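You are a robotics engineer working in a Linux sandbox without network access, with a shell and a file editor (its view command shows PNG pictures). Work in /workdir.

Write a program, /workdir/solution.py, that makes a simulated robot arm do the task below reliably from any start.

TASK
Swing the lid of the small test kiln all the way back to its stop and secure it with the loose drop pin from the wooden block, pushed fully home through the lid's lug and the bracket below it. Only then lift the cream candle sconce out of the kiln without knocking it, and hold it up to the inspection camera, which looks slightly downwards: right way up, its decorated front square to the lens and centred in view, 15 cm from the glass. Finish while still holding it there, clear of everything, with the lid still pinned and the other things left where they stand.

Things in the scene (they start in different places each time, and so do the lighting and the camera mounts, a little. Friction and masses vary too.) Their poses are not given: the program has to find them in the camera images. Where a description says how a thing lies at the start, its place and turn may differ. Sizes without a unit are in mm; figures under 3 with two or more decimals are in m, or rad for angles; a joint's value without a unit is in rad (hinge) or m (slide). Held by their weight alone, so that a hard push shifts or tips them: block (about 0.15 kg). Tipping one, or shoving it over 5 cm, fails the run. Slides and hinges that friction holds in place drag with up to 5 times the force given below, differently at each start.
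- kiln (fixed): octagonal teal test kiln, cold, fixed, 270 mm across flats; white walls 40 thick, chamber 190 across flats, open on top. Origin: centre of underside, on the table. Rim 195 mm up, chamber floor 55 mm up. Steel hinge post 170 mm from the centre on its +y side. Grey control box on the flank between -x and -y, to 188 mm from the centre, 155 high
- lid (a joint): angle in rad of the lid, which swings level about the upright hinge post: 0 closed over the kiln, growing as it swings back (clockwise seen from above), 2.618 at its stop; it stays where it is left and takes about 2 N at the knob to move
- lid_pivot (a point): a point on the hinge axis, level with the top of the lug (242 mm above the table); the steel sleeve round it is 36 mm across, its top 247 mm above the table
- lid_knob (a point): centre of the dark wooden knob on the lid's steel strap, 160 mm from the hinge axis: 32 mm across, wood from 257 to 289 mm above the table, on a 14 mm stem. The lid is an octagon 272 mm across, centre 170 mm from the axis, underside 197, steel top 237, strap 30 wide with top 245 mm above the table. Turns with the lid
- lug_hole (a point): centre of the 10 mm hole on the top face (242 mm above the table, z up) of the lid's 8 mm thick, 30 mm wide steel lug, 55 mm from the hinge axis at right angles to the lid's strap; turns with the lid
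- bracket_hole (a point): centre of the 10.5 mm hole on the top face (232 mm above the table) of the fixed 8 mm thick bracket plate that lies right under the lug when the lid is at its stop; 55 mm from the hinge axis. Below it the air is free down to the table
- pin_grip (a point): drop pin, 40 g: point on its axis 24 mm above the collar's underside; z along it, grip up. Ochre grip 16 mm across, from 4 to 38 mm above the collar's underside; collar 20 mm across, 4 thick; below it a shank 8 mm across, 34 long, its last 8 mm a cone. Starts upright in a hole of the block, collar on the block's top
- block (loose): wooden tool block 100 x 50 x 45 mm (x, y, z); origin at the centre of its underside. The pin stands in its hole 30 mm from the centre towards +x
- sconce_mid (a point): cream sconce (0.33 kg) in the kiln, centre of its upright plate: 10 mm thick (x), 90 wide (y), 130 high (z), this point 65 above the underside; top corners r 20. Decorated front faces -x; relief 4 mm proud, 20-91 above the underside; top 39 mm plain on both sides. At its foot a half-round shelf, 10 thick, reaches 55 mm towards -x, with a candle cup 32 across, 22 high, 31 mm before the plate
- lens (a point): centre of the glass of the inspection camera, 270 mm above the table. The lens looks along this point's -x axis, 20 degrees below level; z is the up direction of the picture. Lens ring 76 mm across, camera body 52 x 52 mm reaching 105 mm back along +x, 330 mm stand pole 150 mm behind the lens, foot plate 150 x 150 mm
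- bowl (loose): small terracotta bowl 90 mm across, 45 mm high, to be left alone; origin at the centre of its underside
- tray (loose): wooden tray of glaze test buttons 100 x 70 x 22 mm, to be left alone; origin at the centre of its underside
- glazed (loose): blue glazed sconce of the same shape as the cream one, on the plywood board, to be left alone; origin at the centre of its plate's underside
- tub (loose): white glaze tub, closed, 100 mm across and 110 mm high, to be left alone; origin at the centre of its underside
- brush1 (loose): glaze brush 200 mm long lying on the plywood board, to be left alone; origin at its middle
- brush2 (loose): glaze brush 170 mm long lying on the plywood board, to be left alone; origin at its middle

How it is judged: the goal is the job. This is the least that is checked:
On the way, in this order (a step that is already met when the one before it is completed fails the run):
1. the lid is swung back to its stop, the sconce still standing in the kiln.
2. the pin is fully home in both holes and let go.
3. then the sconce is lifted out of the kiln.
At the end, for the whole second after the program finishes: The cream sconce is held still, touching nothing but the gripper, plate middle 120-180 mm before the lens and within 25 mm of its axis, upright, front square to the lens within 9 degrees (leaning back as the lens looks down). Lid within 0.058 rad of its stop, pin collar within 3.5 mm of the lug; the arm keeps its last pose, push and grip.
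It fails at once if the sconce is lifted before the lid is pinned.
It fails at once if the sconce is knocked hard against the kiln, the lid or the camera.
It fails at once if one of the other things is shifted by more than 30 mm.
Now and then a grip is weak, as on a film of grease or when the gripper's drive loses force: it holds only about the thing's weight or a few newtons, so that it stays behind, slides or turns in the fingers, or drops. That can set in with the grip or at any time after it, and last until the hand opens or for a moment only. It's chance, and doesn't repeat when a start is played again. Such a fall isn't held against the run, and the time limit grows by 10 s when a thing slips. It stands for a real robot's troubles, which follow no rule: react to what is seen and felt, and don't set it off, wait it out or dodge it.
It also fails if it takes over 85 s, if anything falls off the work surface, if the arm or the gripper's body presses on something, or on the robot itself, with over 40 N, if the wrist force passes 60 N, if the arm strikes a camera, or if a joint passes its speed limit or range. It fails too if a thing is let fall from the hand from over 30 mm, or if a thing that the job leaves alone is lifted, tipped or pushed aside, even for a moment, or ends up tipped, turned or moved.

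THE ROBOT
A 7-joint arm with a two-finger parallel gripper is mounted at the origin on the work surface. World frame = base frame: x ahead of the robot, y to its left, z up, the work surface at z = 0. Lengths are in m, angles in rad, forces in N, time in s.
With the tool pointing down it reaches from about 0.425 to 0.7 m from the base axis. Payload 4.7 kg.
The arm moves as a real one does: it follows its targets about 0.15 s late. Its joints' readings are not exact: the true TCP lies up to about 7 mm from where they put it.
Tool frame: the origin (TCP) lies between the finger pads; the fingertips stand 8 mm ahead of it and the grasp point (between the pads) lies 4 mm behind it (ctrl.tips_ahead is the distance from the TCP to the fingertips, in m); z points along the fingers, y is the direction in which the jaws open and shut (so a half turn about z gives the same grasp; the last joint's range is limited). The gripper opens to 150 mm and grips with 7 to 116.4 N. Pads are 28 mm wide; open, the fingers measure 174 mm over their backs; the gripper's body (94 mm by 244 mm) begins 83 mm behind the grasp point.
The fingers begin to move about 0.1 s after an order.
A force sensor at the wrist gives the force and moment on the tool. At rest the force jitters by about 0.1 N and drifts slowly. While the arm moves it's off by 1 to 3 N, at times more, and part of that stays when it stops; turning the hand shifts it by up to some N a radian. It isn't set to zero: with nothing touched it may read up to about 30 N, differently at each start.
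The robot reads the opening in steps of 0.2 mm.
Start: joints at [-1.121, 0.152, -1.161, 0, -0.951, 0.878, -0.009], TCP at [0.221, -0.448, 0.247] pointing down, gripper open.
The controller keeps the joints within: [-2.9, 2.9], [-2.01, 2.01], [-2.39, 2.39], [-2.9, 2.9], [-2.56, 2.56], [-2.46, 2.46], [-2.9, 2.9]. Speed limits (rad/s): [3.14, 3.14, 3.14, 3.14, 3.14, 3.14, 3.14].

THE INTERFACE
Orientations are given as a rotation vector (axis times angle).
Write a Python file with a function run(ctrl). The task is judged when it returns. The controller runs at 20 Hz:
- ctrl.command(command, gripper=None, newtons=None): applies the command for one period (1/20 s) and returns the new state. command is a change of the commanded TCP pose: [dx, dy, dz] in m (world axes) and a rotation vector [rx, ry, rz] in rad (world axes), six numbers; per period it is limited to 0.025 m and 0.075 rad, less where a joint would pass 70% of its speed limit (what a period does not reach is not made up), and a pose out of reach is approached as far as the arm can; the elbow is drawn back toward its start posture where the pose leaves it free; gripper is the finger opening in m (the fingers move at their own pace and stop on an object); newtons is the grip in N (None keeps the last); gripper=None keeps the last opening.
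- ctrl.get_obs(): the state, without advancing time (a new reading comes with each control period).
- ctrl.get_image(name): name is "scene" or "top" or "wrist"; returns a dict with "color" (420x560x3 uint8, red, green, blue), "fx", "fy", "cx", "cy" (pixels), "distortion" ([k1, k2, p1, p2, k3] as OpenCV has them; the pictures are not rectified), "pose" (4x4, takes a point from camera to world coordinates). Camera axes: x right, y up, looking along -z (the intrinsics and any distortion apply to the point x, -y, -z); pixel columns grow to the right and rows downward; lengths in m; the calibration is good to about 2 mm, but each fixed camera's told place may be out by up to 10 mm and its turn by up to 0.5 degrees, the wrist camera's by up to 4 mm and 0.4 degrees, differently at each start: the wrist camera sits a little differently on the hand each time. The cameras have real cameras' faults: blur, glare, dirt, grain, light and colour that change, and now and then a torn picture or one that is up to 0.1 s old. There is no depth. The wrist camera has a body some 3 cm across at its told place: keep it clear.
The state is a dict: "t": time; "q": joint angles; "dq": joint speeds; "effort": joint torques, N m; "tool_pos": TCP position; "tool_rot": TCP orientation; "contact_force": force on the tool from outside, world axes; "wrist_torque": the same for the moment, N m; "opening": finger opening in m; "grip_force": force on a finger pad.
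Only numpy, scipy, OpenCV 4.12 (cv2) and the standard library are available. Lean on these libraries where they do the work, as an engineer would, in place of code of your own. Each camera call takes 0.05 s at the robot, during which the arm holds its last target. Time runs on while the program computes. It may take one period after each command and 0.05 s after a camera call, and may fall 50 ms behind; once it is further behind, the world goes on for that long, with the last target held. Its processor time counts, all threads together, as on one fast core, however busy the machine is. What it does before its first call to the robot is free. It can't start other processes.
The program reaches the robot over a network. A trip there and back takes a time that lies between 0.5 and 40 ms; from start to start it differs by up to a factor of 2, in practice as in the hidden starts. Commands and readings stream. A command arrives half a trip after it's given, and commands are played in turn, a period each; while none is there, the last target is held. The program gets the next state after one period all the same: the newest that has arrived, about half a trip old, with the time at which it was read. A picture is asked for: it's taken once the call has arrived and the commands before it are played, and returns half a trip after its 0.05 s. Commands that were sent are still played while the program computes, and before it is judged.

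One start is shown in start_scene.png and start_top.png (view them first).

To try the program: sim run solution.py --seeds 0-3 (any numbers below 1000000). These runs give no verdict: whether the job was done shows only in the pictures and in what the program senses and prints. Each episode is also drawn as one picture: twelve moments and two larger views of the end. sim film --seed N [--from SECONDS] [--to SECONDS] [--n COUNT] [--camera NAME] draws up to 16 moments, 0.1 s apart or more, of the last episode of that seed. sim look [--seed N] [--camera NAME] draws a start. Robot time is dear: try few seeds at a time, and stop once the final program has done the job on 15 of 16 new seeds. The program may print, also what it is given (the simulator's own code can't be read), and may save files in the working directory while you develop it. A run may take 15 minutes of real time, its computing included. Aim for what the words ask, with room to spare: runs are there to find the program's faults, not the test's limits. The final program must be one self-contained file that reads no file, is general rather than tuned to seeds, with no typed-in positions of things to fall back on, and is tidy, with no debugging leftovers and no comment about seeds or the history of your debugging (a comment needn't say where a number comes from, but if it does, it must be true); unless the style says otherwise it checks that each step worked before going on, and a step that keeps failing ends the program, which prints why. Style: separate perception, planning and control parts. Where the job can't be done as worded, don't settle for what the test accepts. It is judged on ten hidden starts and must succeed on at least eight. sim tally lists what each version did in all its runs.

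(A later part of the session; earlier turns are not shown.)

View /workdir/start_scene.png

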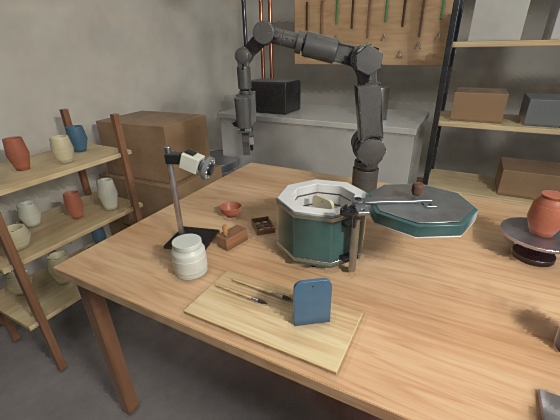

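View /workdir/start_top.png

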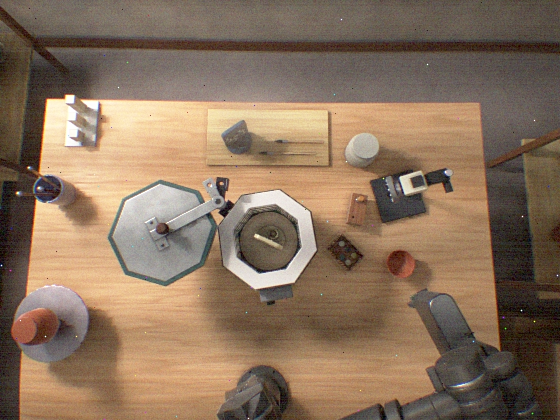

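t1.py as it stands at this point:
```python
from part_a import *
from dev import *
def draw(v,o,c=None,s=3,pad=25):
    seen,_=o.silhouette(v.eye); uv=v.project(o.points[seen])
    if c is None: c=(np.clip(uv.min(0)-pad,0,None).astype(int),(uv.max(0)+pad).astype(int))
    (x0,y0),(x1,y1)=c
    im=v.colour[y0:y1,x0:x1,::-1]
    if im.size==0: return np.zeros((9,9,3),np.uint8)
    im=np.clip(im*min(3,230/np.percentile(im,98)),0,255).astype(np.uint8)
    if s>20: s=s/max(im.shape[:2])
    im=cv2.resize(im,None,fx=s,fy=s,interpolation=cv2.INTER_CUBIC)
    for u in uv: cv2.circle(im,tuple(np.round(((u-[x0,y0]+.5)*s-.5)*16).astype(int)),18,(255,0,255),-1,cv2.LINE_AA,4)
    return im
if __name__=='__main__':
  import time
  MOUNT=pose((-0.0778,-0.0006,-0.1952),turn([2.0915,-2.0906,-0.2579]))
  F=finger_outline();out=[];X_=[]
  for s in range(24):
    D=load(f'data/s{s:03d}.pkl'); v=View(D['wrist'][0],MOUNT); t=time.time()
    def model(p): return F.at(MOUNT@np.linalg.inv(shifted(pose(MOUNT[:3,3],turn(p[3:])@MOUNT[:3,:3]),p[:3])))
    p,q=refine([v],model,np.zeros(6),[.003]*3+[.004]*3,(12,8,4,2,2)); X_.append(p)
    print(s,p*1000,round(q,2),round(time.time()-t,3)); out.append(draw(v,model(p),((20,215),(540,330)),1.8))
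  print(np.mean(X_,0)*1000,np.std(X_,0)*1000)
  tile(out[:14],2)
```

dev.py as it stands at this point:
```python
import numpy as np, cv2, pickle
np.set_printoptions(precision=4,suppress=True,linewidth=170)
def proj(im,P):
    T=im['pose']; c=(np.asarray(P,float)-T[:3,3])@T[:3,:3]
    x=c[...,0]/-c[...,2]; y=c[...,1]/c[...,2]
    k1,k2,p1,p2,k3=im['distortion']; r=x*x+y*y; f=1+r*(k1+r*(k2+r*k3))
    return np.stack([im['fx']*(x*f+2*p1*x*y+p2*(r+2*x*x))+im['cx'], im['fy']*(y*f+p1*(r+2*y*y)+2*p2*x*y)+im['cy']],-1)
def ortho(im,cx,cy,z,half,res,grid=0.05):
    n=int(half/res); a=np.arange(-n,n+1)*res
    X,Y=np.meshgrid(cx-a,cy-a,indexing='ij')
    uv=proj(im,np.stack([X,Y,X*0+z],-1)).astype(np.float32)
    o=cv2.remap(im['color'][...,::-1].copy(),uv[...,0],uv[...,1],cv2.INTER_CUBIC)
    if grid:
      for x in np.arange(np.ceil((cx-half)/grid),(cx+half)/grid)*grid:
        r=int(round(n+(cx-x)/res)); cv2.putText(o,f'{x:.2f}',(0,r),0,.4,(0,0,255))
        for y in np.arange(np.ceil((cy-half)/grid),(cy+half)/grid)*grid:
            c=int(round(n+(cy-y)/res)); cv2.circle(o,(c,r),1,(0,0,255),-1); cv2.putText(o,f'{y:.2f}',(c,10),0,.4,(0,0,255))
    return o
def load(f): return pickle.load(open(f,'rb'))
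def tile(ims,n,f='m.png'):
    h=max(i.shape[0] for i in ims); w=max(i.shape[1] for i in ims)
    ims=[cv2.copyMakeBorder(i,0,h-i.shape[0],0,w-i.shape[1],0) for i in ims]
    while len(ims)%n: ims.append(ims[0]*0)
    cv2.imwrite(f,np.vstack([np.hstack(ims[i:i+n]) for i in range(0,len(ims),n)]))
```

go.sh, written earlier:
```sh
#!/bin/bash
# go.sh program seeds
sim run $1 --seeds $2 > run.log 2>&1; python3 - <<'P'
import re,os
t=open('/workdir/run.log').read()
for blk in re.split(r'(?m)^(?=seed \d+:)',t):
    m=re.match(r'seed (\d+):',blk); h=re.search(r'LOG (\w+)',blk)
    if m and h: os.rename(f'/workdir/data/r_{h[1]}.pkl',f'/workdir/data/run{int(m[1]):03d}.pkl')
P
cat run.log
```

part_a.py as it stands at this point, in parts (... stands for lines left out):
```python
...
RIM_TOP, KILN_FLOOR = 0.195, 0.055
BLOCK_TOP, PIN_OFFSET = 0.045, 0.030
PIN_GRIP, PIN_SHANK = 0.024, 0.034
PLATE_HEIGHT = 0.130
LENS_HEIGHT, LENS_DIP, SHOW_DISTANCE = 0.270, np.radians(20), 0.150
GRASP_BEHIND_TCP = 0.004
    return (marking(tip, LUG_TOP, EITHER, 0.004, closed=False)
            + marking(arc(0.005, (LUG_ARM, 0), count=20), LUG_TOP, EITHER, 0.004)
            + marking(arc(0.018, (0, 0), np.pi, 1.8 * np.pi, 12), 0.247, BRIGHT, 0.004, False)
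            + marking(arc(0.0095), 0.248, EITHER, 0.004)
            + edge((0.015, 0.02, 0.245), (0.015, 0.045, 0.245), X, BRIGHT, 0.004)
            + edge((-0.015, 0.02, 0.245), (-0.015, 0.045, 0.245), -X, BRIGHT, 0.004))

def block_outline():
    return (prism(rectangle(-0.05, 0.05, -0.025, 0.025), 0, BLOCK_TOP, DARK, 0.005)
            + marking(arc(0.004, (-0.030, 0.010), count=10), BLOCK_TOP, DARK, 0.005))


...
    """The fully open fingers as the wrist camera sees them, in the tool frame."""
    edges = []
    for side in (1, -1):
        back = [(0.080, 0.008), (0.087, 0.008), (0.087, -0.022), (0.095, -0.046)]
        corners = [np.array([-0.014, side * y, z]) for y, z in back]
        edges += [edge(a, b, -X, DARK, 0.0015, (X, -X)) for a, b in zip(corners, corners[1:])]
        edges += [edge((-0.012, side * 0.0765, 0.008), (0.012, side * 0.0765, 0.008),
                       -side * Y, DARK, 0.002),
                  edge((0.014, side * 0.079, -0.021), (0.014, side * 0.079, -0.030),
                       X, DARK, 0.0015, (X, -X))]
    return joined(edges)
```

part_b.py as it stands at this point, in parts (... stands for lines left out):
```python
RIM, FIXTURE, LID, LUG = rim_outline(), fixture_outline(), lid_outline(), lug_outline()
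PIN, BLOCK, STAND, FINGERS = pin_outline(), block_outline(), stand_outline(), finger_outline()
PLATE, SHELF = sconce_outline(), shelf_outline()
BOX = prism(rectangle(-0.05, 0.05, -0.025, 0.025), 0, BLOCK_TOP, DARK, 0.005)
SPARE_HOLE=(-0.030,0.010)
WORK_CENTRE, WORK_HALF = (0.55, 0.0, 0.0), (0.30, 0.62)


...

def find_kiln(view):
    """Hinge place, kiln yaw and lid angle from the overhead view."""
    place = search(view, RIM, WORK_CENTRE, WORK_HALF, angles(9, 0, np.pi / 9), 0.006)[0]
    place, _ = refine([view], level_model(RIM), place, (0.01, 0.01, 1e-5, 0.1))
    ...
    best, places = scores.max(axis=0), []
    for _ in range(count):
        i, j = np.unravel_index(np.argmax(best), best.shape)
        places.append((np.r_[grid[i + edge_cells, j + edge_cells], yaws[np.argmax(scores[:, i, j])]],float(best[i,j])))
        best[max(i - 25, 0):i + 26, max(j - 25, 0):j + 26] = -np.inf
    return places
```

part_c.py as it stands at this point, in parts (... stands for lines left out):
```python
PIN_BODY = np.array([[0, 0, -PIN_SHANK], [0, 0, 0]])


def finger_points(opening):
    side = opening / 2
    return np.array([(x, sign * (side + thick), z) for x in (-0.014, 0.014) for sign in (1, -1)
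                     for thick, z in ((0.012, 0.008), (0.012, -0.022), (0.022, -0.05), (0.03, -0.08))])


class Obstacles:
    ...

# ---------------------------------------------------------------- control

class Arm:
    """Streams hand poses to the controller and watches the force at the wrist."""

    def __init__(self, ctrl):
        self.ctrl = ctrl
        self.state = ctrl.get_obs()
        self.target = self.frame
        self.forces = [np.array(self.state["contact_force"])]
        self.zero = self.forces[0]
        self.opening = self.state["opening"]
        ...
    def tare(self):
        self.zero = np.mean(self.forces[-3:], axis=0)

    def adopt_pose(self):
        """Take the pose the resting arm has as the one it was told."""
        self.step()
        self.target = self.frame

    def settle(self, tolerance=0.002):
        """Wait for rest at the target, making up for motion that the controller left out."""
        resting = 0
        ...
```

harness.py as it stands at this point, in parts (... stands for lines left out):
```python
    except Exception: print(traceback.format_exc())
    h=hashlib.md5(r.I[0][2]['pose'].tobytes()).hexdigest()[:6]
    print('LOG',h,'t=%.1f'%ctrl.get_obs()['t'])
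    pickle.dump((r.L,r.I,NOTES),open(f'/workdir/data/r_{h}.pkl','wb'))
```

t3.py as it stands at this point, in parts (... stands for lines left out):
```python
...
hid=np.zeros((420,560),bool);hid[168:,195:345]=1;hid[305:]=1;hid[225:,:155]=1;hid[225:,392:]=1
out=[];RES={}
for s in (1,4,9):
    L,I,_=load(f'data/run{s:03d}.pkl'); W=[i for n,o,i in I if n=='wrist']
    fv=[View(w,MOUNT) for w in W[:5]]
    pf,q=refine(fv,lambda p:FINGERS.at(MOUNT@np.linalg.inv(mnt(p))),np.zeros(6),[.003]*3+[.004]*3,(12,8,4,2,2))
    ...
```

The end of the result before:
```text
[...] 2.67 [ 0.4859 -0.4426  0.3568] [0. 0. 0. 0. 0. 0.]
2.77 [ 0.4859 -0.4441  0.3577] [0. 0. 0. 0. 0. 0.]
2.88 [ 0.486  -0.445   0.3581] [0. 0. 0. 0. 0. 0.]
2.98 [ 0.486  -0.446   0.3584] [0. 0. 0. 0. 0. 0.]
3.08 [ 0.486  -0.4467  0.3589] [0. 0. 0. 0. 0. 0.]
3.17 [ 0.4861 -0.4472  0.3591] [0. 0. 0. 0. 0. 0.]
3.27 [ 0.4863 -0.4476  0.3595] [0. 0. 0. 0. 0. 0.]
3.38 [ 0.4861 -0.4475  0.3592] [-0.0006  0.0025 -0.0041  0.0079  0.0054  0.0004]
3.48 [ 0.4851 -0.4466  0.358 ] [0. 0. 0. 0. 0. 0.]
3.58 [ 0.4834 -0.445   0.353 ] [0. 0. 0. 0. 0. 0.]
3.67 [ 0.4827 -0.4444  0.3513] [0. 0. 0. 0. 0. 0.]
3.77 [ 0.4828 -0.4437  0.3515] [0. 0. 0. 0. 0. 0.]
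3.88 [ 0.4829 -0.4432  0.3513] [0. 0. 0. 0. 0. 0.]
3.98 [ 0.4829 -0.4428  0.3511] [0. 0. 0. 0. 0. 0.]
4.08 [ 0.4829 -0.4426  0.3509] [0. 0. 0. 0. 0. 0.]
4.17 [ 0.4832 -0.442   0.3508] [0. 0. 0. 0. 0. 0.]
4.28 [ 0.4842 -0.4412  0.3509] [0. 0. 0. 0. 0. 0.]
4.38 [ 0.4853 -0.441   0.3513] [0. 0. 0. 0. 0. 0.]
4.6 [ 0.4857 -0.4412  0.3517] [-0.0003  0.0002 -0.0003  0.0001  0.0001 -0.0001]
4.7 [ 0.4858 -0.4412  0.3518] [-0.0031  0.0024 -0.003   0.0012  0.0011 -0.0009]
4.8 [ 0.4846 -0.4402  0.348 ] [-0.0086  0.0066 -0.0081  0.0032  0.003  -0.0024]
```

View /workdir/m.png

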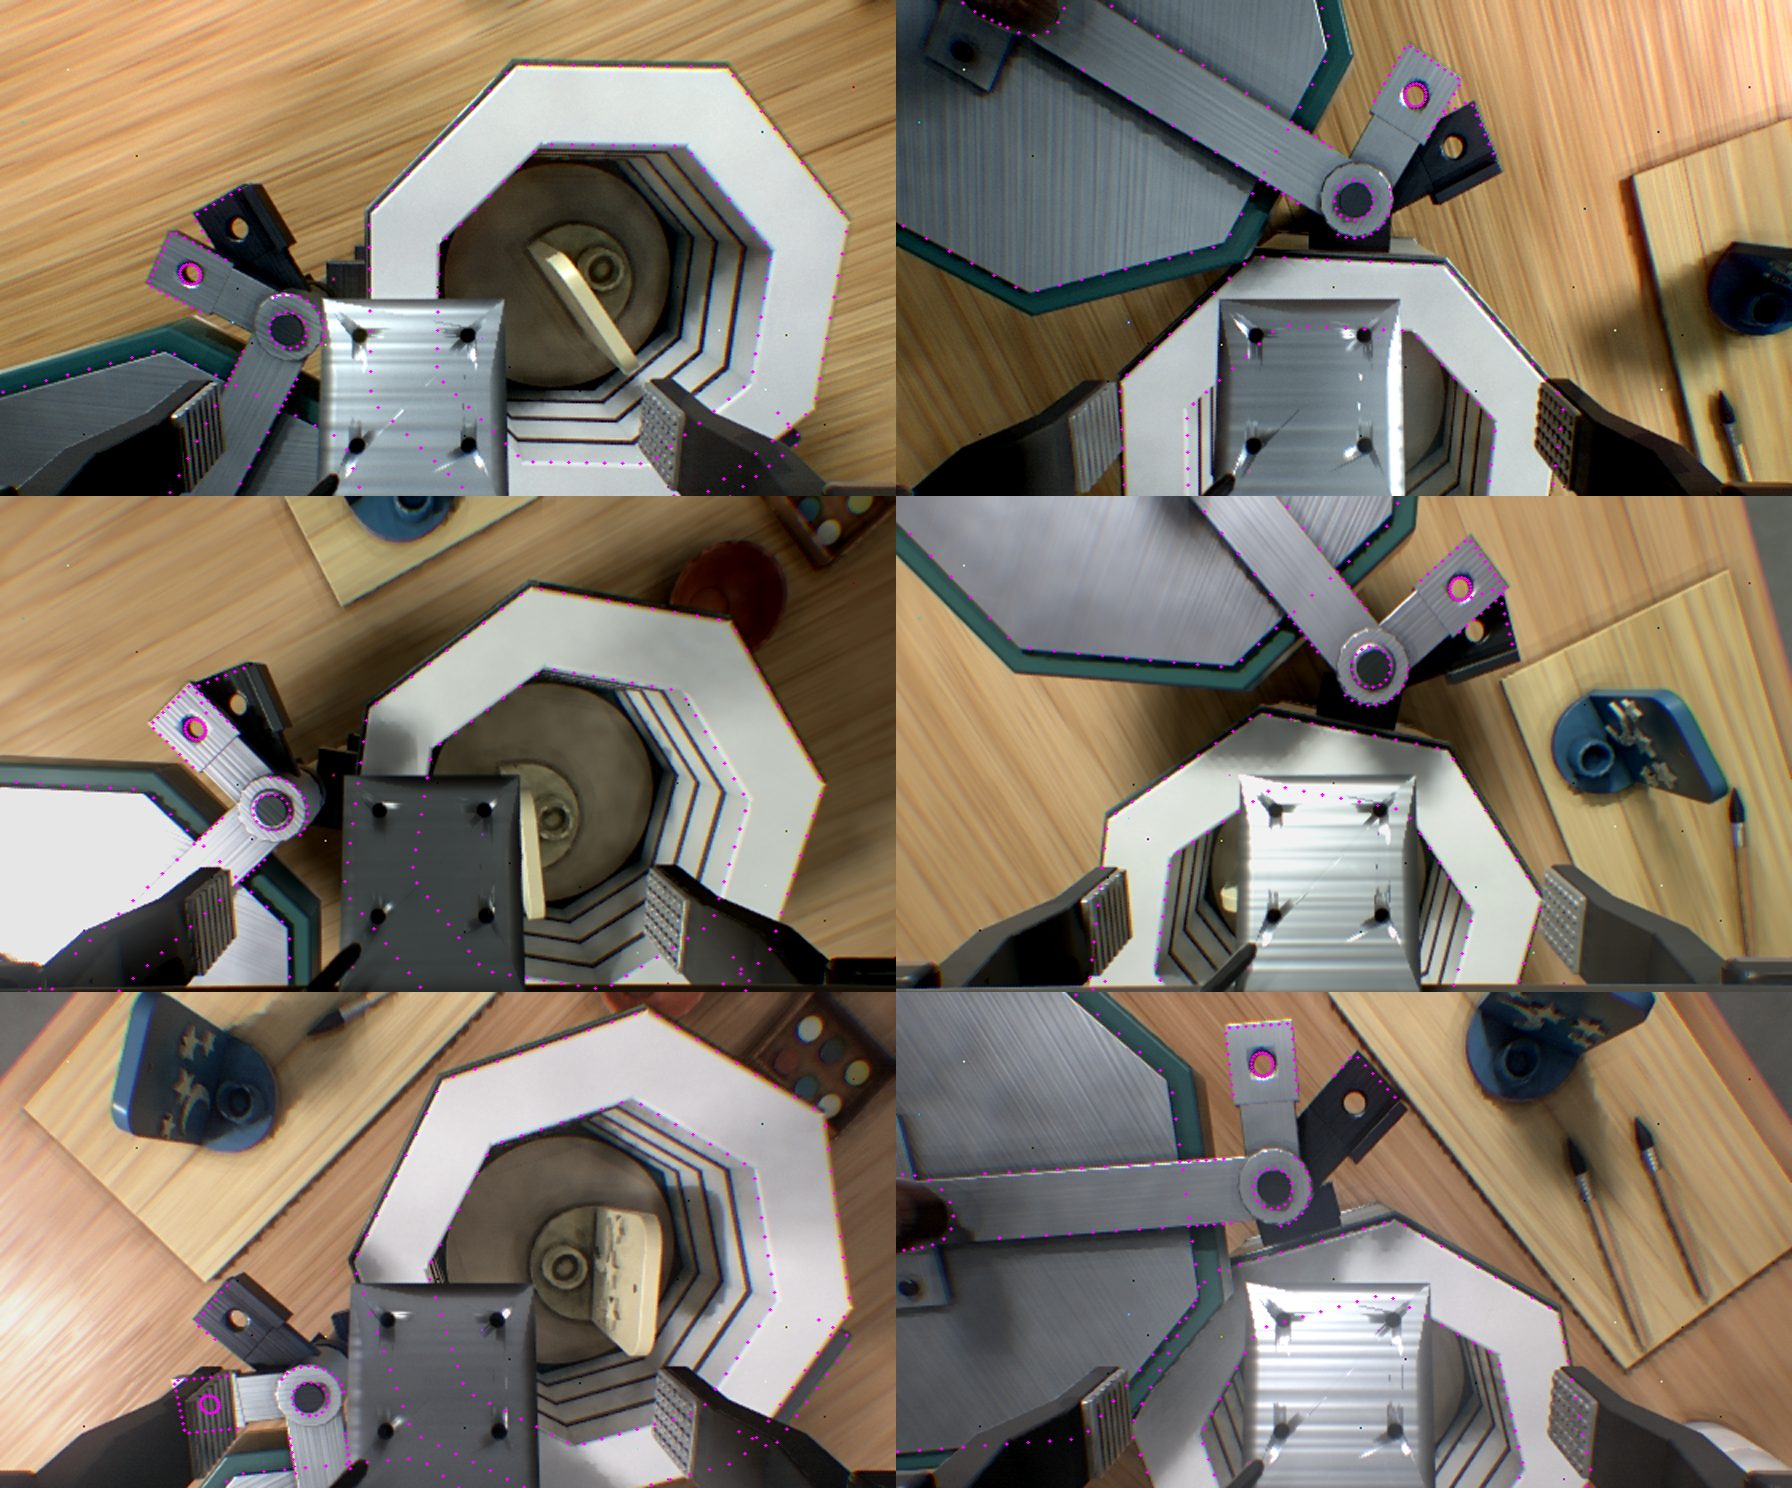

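```bash
cd /workdir; python3 - <<'E'
s=open('part_a.py').read()
s=s.replace("[(0.080, 0.008), (0.087, 0.008), (0.087, -0.022), (0.095, -0.046)]","[(0.078, 0.0025), (0.085, 0.0025), (0.085, -0.027), (0.0927, -0.050)]")
s=s.replace("np.array([-0.014, side * y, z])","np.array([-0.0135, side * y, z])")
s=s.replace("edge((-0.012, side * 0.0765, 0.008), (0.012, side * 0.0765, 0.008),","edge((-0.012, side * 0.0748, 0.0025), (0.012, side * 0.0748, 0.0025),")
s=s.replace("edge((0.014, side * 0.079, -0.021), (0.014, side * 0.079, -0.030),","edge((0.014, side * 0.077, -0.025), (0.014, side * 0.077, -0.033),")
s=s.replace("marking(arc(0.0095), 0.248","marking(arc(0.0100), 0.248")
open('part_a.py','w').write(s)

s=open('part_b.py').read()
s=s.replace("BOX = prism(rectangle(-0.05, 0.05, -0.025, 0.025), 0, BLOCK_TOP, DARK, 0.005)\nSPARE_HOLE=(-0.030,0.010)","BLOCK_WITH_PIN = BLOCK + PIN.at(pose((PIN_OFFSET, 0, BLOCK_TOP)))\nSCONCE = PLATE + SHELF")
s=s.replace("places.append((np.r_[grid[i + edge_cells, j + edge_cells], yaws[np.argmax(scores[:, i, j])]],float(best[i,j])))","places.append(np.r_[grid[i + edge_cells, j + edge_cells], yaws[np.argmax(scores[:, i, j])]])")
s+='''

def locate(view, outline, place, half, yaw_half, cell=0.002, z_spread=0.004):
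    """A level thing's place from a close view, given about where it is."""
    yaws = angles(2 * int(np.ceil(yaw_half / 0.08)) + 1, place[3], yaw_half)
    return best_of([refine([view], level_model(outline), guess, (0.005, 0.005, z_spread, 0.1))
                    for guess in search(view, outline, place[:3], half, yaws, cell, 2)])


def locate_kiln(view, hinge):
    """Hinge place, kiln yaw and lid angle from a close view of the hinge."""
    lid_yaws = hinge[3] + np.pi - np.arange(0, LID_STOP + 0.1, 0.03)
    fits = []
    for *foot, lid_yaw in search(view, LID[LID.points[:, 1] < 0.15], hinge[:3], 0.035, lid_yaws, 0.002, 2):
        guess = np.r_[foot, hinge[3], hinge[3] + np.pi - lid_yaw]
        fits.append(refine([view], kiln_model, guess, (0.005, 0.005, 0.006, 0.03, 0.05), (6, 4, 3, 2, 2)))
    return best_of(fits)


def locate_lug_hole(view, hinge):
    """The lug's hole, from the lug's edges alone."""
    lid = lid_frame(hinge, hinge[4])
    place, support = refine([view], level_model(LUG), (*hinge[:3], azimuth(lid[:3, 0])),
                            (0.003, 0.003, 1e-5, 0.03), (3, 2, 2))
    return apply(level_pose(*place), (LUG_ARM, 0, LUG_TOP)), support


def locate_sconce(view, floor):
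    """The sconce's place (centre of the plate's underside) round the point floor that it stands on."""
    fits = []
    for guess in search(view, PLATE, floor, 0.06, angles(37, 0, np.pi / 2), 0.002, 3):
        place, plate = refine([view], level_model(PLATE), guess, (0.005, 0.005, 1e-5, 0.1), (3, 2, 2))
        ends = [(end, view.support(SHELF.at(level_pose(*end)))) for end in (place, place + [0, 0, 0, np.pi])]
        end, shelf = best_of(ends)
        fits.append((end, (plate + shelf) / 2, shelf - min(score for _, score in ends)))
    return best_of(fits)


def calibrate_mount(shots, told):
    """The wrist camera's true pose in the tool frame, from the open fingers in its pictures."""
    def mount(error):
        return pose(told[:3, 3] + error[:3], turn(error[3:]) @ told[:3, :3])

    error, support = refine([View(shot, told) for shot in shots],
                            lambda error: FINGERS.at(told @ np.linalg.inv(mount(error))),
                            np.zeros(6), [0.002] * 3 + [0.003] * 3, (10, 6, 4, 2, 2))
    return mount(error), support


class Eyes:
    """Takes pictures and turns them into views."""

    def __init__(self, ctrl):
        self.ctrl = ctrl
        self.told_mount = self.mount = None

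    def shot(self, name, count=3):
        """The median of a few pictures, which removes a torn or stale one and much of the grain."""
        shots = [self.ctrl.get_image(name) for _ in range(count)]
        a, b, c = (shot["color"] for shot in shots)
        return dict(shots[1], color=np.maximum(np.minimum(a, b), np.minimum(np.maximum(a, b), c)))

    def fixed(self, name):
        return View(self.shot(name))

    def wrist(self, opening, shot=None):
        shot = shot or self.shot("wrist")
        hidden = np.zeros(shot["color"].shape[:2], np.uint8)
        own = View(shot, self.mount)
        for part in (*np.split(finger_points(opening + 0.004, 0.004), 2), CAMERA_BRACKET, FINGER_RAIL):
            cv2.fillConvexPoly(hidden, cv2.convexHull(np.int32(own.project(part))), 1)
        hidden = cv2.dilate(hidden, np.ones((11, 11), np.uint8)) > 0
        return View(shot, shot["pose"] @ np.linalg.inv(self.told_mount) @ self.mount, hidden)
'''
s=s.replace("WORK_CENTRE,","CAMERA_BRACKET = np.array([(x, y, z) for y in (-0.015, 0.015) for x, z in ((-0.0628, -0.110), (-0.03, -0.130))])\nFINGER_RAIL = np.array([(x, y, -0.087) for y in (-0.09, 0.09) for x in (-0.017, 0.03)])\nWORK_CENTRE,",1)
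open('part_b.py','w').write(s)

s=open('part_a.py').read()
s=s.replace("PLATE_HEIGHT = 0.130","SPARE_HOLE = (-0.030, 0.010)\nPLATE_HEIGHT = 0.130").replace("arc(0.004, (-0.030, 0.010), count=10)","arc(0.004, SPARE_HOLE, count=10)")
open('part_a.py','w').write(s)

s=open('part_c.py').read()
s=s.replace('''def finger_points(opening):
    side = opening / 2
    return np.array([(x, sign * (side + thick), z) for x in (-0.014, 0.014) for sign in (1, -1)
                     for thick, z in ((0.012, 0.008), (0.012, -0.022), (0.022, -0.05), (0.03, -0.08))])
''','''def finger_points(opening, inner=None):
    """Points on the fingers in the tool frame, one finger after the other."""
    profile = [(0.0, 0.008), (0.012, 0.008), (0.012, -0.022), (0.022, -0.05), (0.03, -0.08), (0.0, -0.05)]
    return np.array([(x, sign * (opening / 2 + thick), z)
                     for sign in (1, -1) for x in (-0.014, 0.014) for thick, z in profile])
''')
s=s.replace('''        self.target = self.frame
        self.forces''','''        self.target = START_POSE
        self.bias = np.zeros(3)
        self.forces''')
s=s.replace("class Arm:","START_POSE = pose((0.221, -0.448, 0.247), hand_pose((0, 0, 0), -1.112)[:3, :3])\n\n\nclass Arm:")
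s=s.replace('''    def adopt_pose(self):
        """Take the pose the resting arm has as the one it was told."""
        self.step()
        self.target = self.frame

''','')
s=s.replace("        self.bias = np.zeros(3)\n","")
open('part_c.py','w').write(s)
E
cat > part_d.py <<'E'

# ---------------------------------------------------------------- the job

PIN_OPENING, PIN_FORCE = 0.040, 40.0
PLATE_OPENING, PLATE_FORCE, PLATE_GRASP = 0.044, 70.0, 0.113
FAST, CARRYING = 0.45, 0.25


class Job:
    def __init__(self, ctrl):
        self.arm, self.eyes = Arm(ctrl), Eyes(ctrl)
        self.hinge = self.stand = self.blocks = None
        self.held = np.zeros((0, 3))

    def say(self, text):
        print(f"{self.arm.state['t']:5.1f} s  {text}")

    @property
    def obstacles(self):
        return Obstacles(self.hinge, self.stand)

    @property
    def extra(self):
        return np.vstack([finger_points(max(self.arm.opening, 0.02)), self.held])

    def travel(self, goal, speed=FAST, ramp=0.4, tolerance=0.003, watch=None):
        self.arm.tare()
        if not self.arm.follow(route(self.arm.target, goal, self.obstacles, self.extra, speed, ramp), watch=watch):
            raise StepFailed("the hand met something on its way")
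        self.arm.settle(tolerance)

    def look(self, point, distance, yaw=None, tilt=0.0):
        yaw = azimuth(point) if yaw is None else yaw
        self.travel(viewpoint(point, distance, self.eyes.mount, self.obstacles, self.extra, yaw, tilt), tolerance=0.006)
        return self.eyes.wrist(self.arm.state["opening"])

    def survey(self):
        top = self.eyes.fixed("top")
        self.hinge, kiln = find_kiln(top)
        self.stand, stand = find_stand(top)
        self.blocks = find_blocks(top)
        NOTES.append(('top',top,kiln_model(self.hinge)))
        self.arm.step()
        first = self.eyes.shot("wrist")
        self.arm.step()
        self.eyes.told_mount = self.eyes.mount = np.linalg.inv(self.arm.frame) @ first["pose"]
        point = apply(lens_frame(self.stand), 0.05 * X)
        self.travel(viewpoint(point, 0.27, self.eyes.mount, self.obstacles, self.extra, azimuth(point), 0.12), tolerance=0.01)
        second = self.eyes.shot("wrist")
        self.eyes.mount, fingers = calibrate_mount([first, second], self.eyes.told_mount)
        view = self.eyes.wrist(0.15, second)
        old=self.stand
        self.stand, support = locate(view, STAND, self.stand, 0.03, 0.08, 0.003)
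        NOTES.append(('stand',view,STAND.at(level_pose(*self.stand))))
        self.say(f"survey {kiln:.2f} {stand:.2f} fingers {fingers:.2f} told {self.eyes.told_mount[:3,3]} stand {self.stand} d {self.stand-old} {support:.2f}")

    def look_at_hinge(self):
        lid = lid_frame(self.hinge, LID_STOP)
        view = self.look(apply(lid, (0.03, 0, LUG_TOP)), 0.29, tilt=0.24)
        old=self.hinge
        self.hinge, support = locate_kiln(view, self.hinge)
        hole, s2 = locate_lug_hole(view, self.hinge)
        NOTES.append(('hinge',view,kiln_model(self.hinge)))
        self.say(f"hinge {self.hinge} d {self.hinge-old} {support:.2f} hole {hole} {s2:.2f} d {hole-apply(lid_frame(self.hinge,self.hinge[4]),(LUG_ARM,0,LUG_TOP))}")
        return hole, view

    def push_lid(self):
        arm, hinge = self.arm, self.hinge

        def pusher(angle, tilt=0.2):
            lid = lid_frame(hinge, angle)
            return hand_pose(apply(lid, (-KNOB_RADIUS - 0.016, KNOB_ARM, 0.277)), azimuth(lid[:3, 0]), tilt)

        begin = hinge[4] - 0.012 / KNOB_ARM
        arm.opening, arm.newtons = 0.0, 20.0
        self.travel(shifted(pusher(begin), 0.04 * Z), tolerance=0.004)
        arm.tare()
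        if not arm.line(pusher(begin), 0.12, 10.0):
            raise StepFailed("the fingers met something beside the knob")
        arm.wait(0.2)
        arm.tare()
        angle, drags, speed = begin, [], 0.0
        while angle < LID_STOP + 0.12:
            wanted = 0.02 if angle < hinge[4] + 0.02 or angle > LID_STOP - 0.04 else 0.07
            speed += np.clip(wanted - speed, -0.015, 0.01)
            angle += speed * PERIOD / KNOB_ARM
            arm.step(pusher(angle))
            push = -arm.force @ lid_frame(hinge, angle)[:3, 0]
            if hinge[4] + 0.1 < angle < LID_STOP - 0.02:
                drags.append(push)
            drag = np.median(drags) if drags else 8.0
            if push > 28 or (angle > LID_STOP - 0.02 and push > drag + 8):
                break
        self.say(f"pushed to {angle:.3f} drag {drag:.1f} push {push:.1f}")
        arm.wait(0.15)
        arm.glide(pusher(angle - 0.08), 0.1)
        arm.glide(shifted(arm.target, -0.04 * arm.target[:3, 2]), 0.25)
        self.hinge = np.r_[hinge[:4], LID_STOP]

    def open_lid(self):
        self.arm.opening = 0.0
        self.look_at_hinge()
        for _ in range(3):
            self.push_lid()
            self.hole, _ = self.look_at_hinge()
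            if self.hinge[4] > LID_STOP - 0.03:
                return
        raise StepFailed("the lid does not reach its stop")

    def plan_pin(self, grip):
        options, costs = [], []
        over = self.hole + (PIN_GRIP + PIN_SHANK + 0.025) * Z
        for tilt in np.radians([0, 8, 14, 20, 26, 32, -8, -14, -20, -26]):
            there = [hand_pose(over, azimuth(over) + a, tilt) for a in (0, 0.6, -0.6, 1.2, -1.2, 1.8, -1.8, 2.4, -2.4)]
            index = np.flatnonzero(reachable(np.array(there)) & (wrist_roll(np.array(there))[1] > 0.03))
            if not len(index):
                continue
            for turned in angles(24):
                grasp = hand_pose(grip, azimuth(grip) + turned, tilt)
                options.append([grasp, shifted(grasp, 0.05 * Z), there[index[0]]])
                costs.append(0.4 * abs(turned) + 1.5 * abs(tilt) + 0.2 * index[0])
        grasp, _, there = options[choose(options, costs, self.obstacles, finger_points(PIN_OPENING), 0.03)]
        return grasp, there

    def fetch_pin(self):
        arm = self.arm
        arm.opening = PIN_OPENING
        for block in self.blocks:
            view = self.look(apply(level_pose(*block), (0.01, 0, BLOCK_TOP)), 0.28)
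            place, support = locate(view, BLOCK_WITH_PIN, block, 0.035, 0.24)
            NOTES.append(('block',view,BLOCK_WITH_PIN.at(level_pose(*place))))
            foot = apply(level_pose(*place), (PIN_OFFSET, 0, BLOCK_TOP))
            pin, s2 = refine([view], level_model(PIN), (*foot, 0), (0.001, 0.001, 1e-5, 1e-5), (2, 2))
            self.say(f"block {place} d {place-block} {support:.2f} pin {pin[:3]-foot} {s2:.2f}")
            if support > 0.35:
                break
        grasp, there = self.plan_pin(pin[:3] + PIN_GRIP * Z)
        self.say(f"grasp {to_track(grasp)} gap {self.obstacles.gap(grasp)} there {to_track(there)}")
        self.travel(shifted(grasp, 0.035 * Z))
        arm.tare()
        if not arm.line(grasp, 0.08, 8.0):
            raise StepFailed("the fingers met something beside the pin")
        arm.settle(0.0015)
        at = arm.frame
        width = arm.fingers(0.0, PIN_FORCE)
        self.say(f"gripped {width:.4f} {arm.state['grip_force']:.1f} F {arm.force} err {at[:3,3]-grasp[:3,3]}")
        in_hand = np.linalg.inv(at) @ pose(pin[:3])
        arm.line(shifted(grasp, 0.05 * Z), 0.08, 20.0)
        self.held = apply(in_hand, PIN_BODY)
        return in_hand, there

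    def insert_pin(self, in_hand, there):
        arm = self.arm
        self.hole, _ = self.look_at_hinge()
        collar = apply(there, in_hand[:3, 3])
        home = shifted(there, self.hole - collar)
        self.travel(shifted(home, (PIN_SHANK + 0.022) * Z))
        arm.tare()
        arm.line(shifted(home, (PIN_SHANK + 0.005) * Z), 0.04, 5.0)
        arm.settle(0.001)
        arm.tare()
        self.say(f"hover err {arm.frame[:3,3]-arm.target[:3,3]} opening {arm.state['opening']:.4f}")
        for _ in range(80):
            arm.step(shifted(arm.target, -0.0008 * Z))
            NOTES.append(('ins',arm.frame[:3,3]-home[:3,3],arm.target[:3,3]-home[:3,3],arm.force))
            if np.linalg.norm(arm.force) > 10:
                break
        self.say(f"stopped {arm.frame[:3,3]-home[:3,3]} F {arm.force}")
        arm.give_way()
        if arm.frame[2, 3] - home[2, 3] > 0.012:
            raise StepFailed("missed")
        arm.fingers(PIN_OPENING)
        self.held = np.zeros((0, 3))
        arm.glide(shifted(arm.target, 0.045 * Z), 0.2)
        view = self.look(self.hole + 0.02 * Z, 0.27, tilt=0.36)
        NOTES.append(('home',view,PIN.at(pose(self.hole))))

    def show_sconce(self):
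        arm = self.arm
        floor = apply(kiln_frame(self.hinge), KILN_FLOOR * Z)
        arm.opening = PLATE_OPENING
        view = self.look(floor + PLATE_HEIGHT * Z, 0.29)
        place, support, lead = locate_sconce(view, floor)
        NOTES.append(('sconce',view,SCONCE.at(level_pose(*place))))
        sconce = level_pose(*place)
        shown = lens_frame(self.stand) @ pose((-SHOW_DISTANCE, 0, 0), turn(np.pi * Z)) @ pose(-PLATE_HEIGHT / 2 * Z)
        options, costs = [], []
        for side in (1, -1):
            grasp = hand_pose(apply(sconce, PLATE_GRASP * Z), place[3] + side * np.pi / 2)
            options.append([grasp, shifted(grasp, 0.165 * Z), shown @ np.linalg.inv(sconce) @ grasp])
            costs.append(np.abs(wrist_roll(np.array(options[-1]))[0]).max())
        self.say(f"sconce {place} {support:.2f} {lead:.2f} off {place[:3]-floor} rolls {wrist_roll(np.array(options))}")
        grasp, lifted, final = options[choose(options, costs, self.obstacles)]
        self.travel(shifted(grasp, 0.055 * Z))
        arm.tare()
        if not arm.line(grasp, 0.1, 8.0):
            raise StepFailed("the fingers met something beside the sconce")
        arm.settle(0.002)
        width = arm.fingers(0.0, PLATE_FORCE)
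        self.say(f"gripped {width:.4f} {arm.state['grip_force']:.1f} F {arm.force}")
        self.held = apply(np.linalg.inv(grasp) @ sconce, SCONCE_BODY)
        arm.line(lifted, 0.12, 15.0)
        arm.wait(0.3)
        self.say(f"lifted {arm.state['opening']:.4f} {arm.state['grip_force']:.1f} F {arm.force}")
        view = self.eyes.wrist(0.01)
        NOTES.append(('lift',view,SCONCE.at(arm.frame@np.linalg.inv(grasp)@sconce)))
        self.travel(final, CARRYING, 0.7)
        view = self.eyes.wrist(0.01)
        NOTES.append(('final',view,SCONCE.at(arm.frame@np.linalg.inv(grasp)@sconce)))
        NOTES.append(('final',self.eyes.fixed('scene'),(SCONCE.at(arm.frame@np.linalg.inv(grasp)@sconce)+STAND.at(level_pose(*self.stand)))))
        NOTES.append(('final',self.eyes.fixed('top'),(SCONCE.at(arm.frame@np.linalg.inv(grasp)@sconce)+STAND.at(level_pose(*self.stand)))))
        self.say(f"shown {arm.state['opening']:.4f} {arm.state['grip_force']:.1f} F {arm.force} q {arm.state['q']}")


def run(ctrl):
    job = Job(ctrl)
    try:
        job.survey()
        job.open_lid()
        job.insert_pin(*job.fetch_pin())
        job.show_sconce()
    except StepFailed as failure:
        job.say(f"stopped: {failure}")
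E
python3 - <<'E'
s=open('/workdir/harness.py').read()
s=s.replace("    pickle.dump((r.L,r.I,NOTES)","""    for k,n in enumerate(NOTES):
        if isinstance(n[1],View):
            v,o=n[1:3]; NOTES[k]=(n[0],dict(color=v.colour,pose=v.frame,fx=v.focal[0],fy=v.focal[1],cx=v.centre[0],cy=v.centre[1],distortion=v.distortion),v.usable,(o.points,o.vectors,o.tone))
    pickle.dump((r.L,r.I,NOTES)""")
open('/workdir/harness.py','w').write(s)
E
cat > show.py <<'E'
import sys
from part_a import *
from t1 import draw
from dev import *
def notes(s):
    L,I,N=load(f'data/run{s:03d}.pkl')
    return [(n[0],View(n[1],None,n[2]==0),Outline(*n[3])) for n in N if isinstance(n[1],dict)]
if __name__=='__main__':
    out=[];names=sys.argv[2].split(',') if len(sys.argv)>2 else None
    for s in map(int,sys.argv[1].split(',')):
        for nm,v,o in notes(s):
            if names and nm not in names: continue
            e=cv2.Canny(v.usable*255,50,100)>0; v.colour=v.colour.copy(); v.colour[e]=(0,255,0)
            im=draw(v,o,s=int(sys.argv[3]) if len(sys.argv)>3 else 480,pad=25); cv2.putText(im,f'{s} {nm}',(3,15),0,.55,(0,0,255),2); out.append(im)
    tile(out,1920//max(o.shape[1] for o in out))
E
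sed -i 's/finger_points(opening + 0.004, 0.004)/finger_points(opening)/' part_b.py; sed -i 's/def finger_points(opening, inner=None)/def finger_points(opening)/' part_c.py
python3 t1.py | tail -1
cat part_[abcd].py harness.py > dev_run.py; ./go.sh dev_run.py 0; python3 show.py 0
```

View /workdir/m.png

```text
[-0.6786 -0.8453 -0.5766 -0.1386  1.9109 -1.9878] [1.5005 1.4095 1.6335 1.6548 1.2378 2.3133]
seed 0: ran (43.87 s, 1.25 s of it while the program computed)
  peaks (forces smoothed over 0.04 s; joint_speed as a share of its limit): {'wrist_N': 24.04, 'joint_speed': 0.64}
  printed:
      2.9 s  survey 0.76 0.78 fingers 0.79 told [-0.0778 -0.0006 -0.195 ] stand [ 0.5477 -0.4214 -0.006  -1.3651] d [-0.0031  0.0025 -0.0055 -0.0004] 0.45
      5.4 s  hinge [ 0.6207  0.2311 -0.0032 -0.6676  2.0188] d [-0.0111 -0.0002 -0.0009 -0.0052 -0.0317] 0.47 hole [0.6703 0.255  0.2388] 0.57 d [ 0.0002 -0.0002  0.    ]
     10.4 s  pushed to 2.691 drag 5.5 push 13.9
     12.8 s  hinge [ 0.6189  0.2321  0.0005 -0.6623  2.6221] d [-0.0018  0.0011  0.0038  0.0054  0.0041] 0.61 hole [0.6734 0.2239 0.2425] 0.72 d [ 0.     -0.0004 -0.    ]
     15.3 s  block [ 0.3304 -0.3615 -0.0012  0.0287] d [-0.0076  0.0025 -0.0012  0.116 ] 0.64 pin [-0.0002  0.0002  0.    ] 0.70
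     15.3 s  grasp [ 0.3606 -0.3609  0.0638 -0.7858 -0.0988 -0.0987] gap [0.0434] there [ 0.6739  0.224   0.3216  0.3209  0.044  -0.1325]
     17.9 s  gripped 0.0151 40.0 F [-0.5272 -0.3999  0.3507] err [ 0.0007 -0.0006 -0.    ]
     21.6 s  hinge [ 0.6189  0.232   0.0006 -0.6623  2.6231] d [-0.0001 -0.0001  0.0001 -0.      0.001 ] 0.60 hole [0.6734 0.2238 0.2426] 0.72 d [ 0.0001 -0.0003 -0.    ]
     24.5 s  hover err [ 0.0006 -0.0004 -0.0002] opening 0.0151
     27.5 s  stopped [ 0.0008  0.0001 -0.0034] F [-2.1133 -0.0876 10.6791]
     32.5 s  sconce [ 0.5222  0.0811  0.0556 -1.3212] 0.84 0.71 off [ 0.0079 -0.0169 -0.    ] rolls (array([[-0.0956, -0.0956,  2.6617],
           [ 3.046 ,  3.046 , -0.4799]]), array([[0.2318, 0.1394, 0.2097],
           [0.2318, 0.1394, 0.2097]]))
     35.7 s  gripped 0.0096 70.0 F [ 0.4545 -0.0871 -0.4808]
     37.7 s  lifted 0.0096 70.0 F [ 0.0851 -0.1925 -2.9266]
     42.0 s  shown 0.0096 70.0 F [11.1943 -5.2096  1.7674] q [-0.252   0.1837 -1.1813 -0.3137 -0.8784  0.7392  2.6467]
    LOG 66821f t=42.5
seed 0 drawn, picture: /workdir/pics/film_31_0.png
1 run
```

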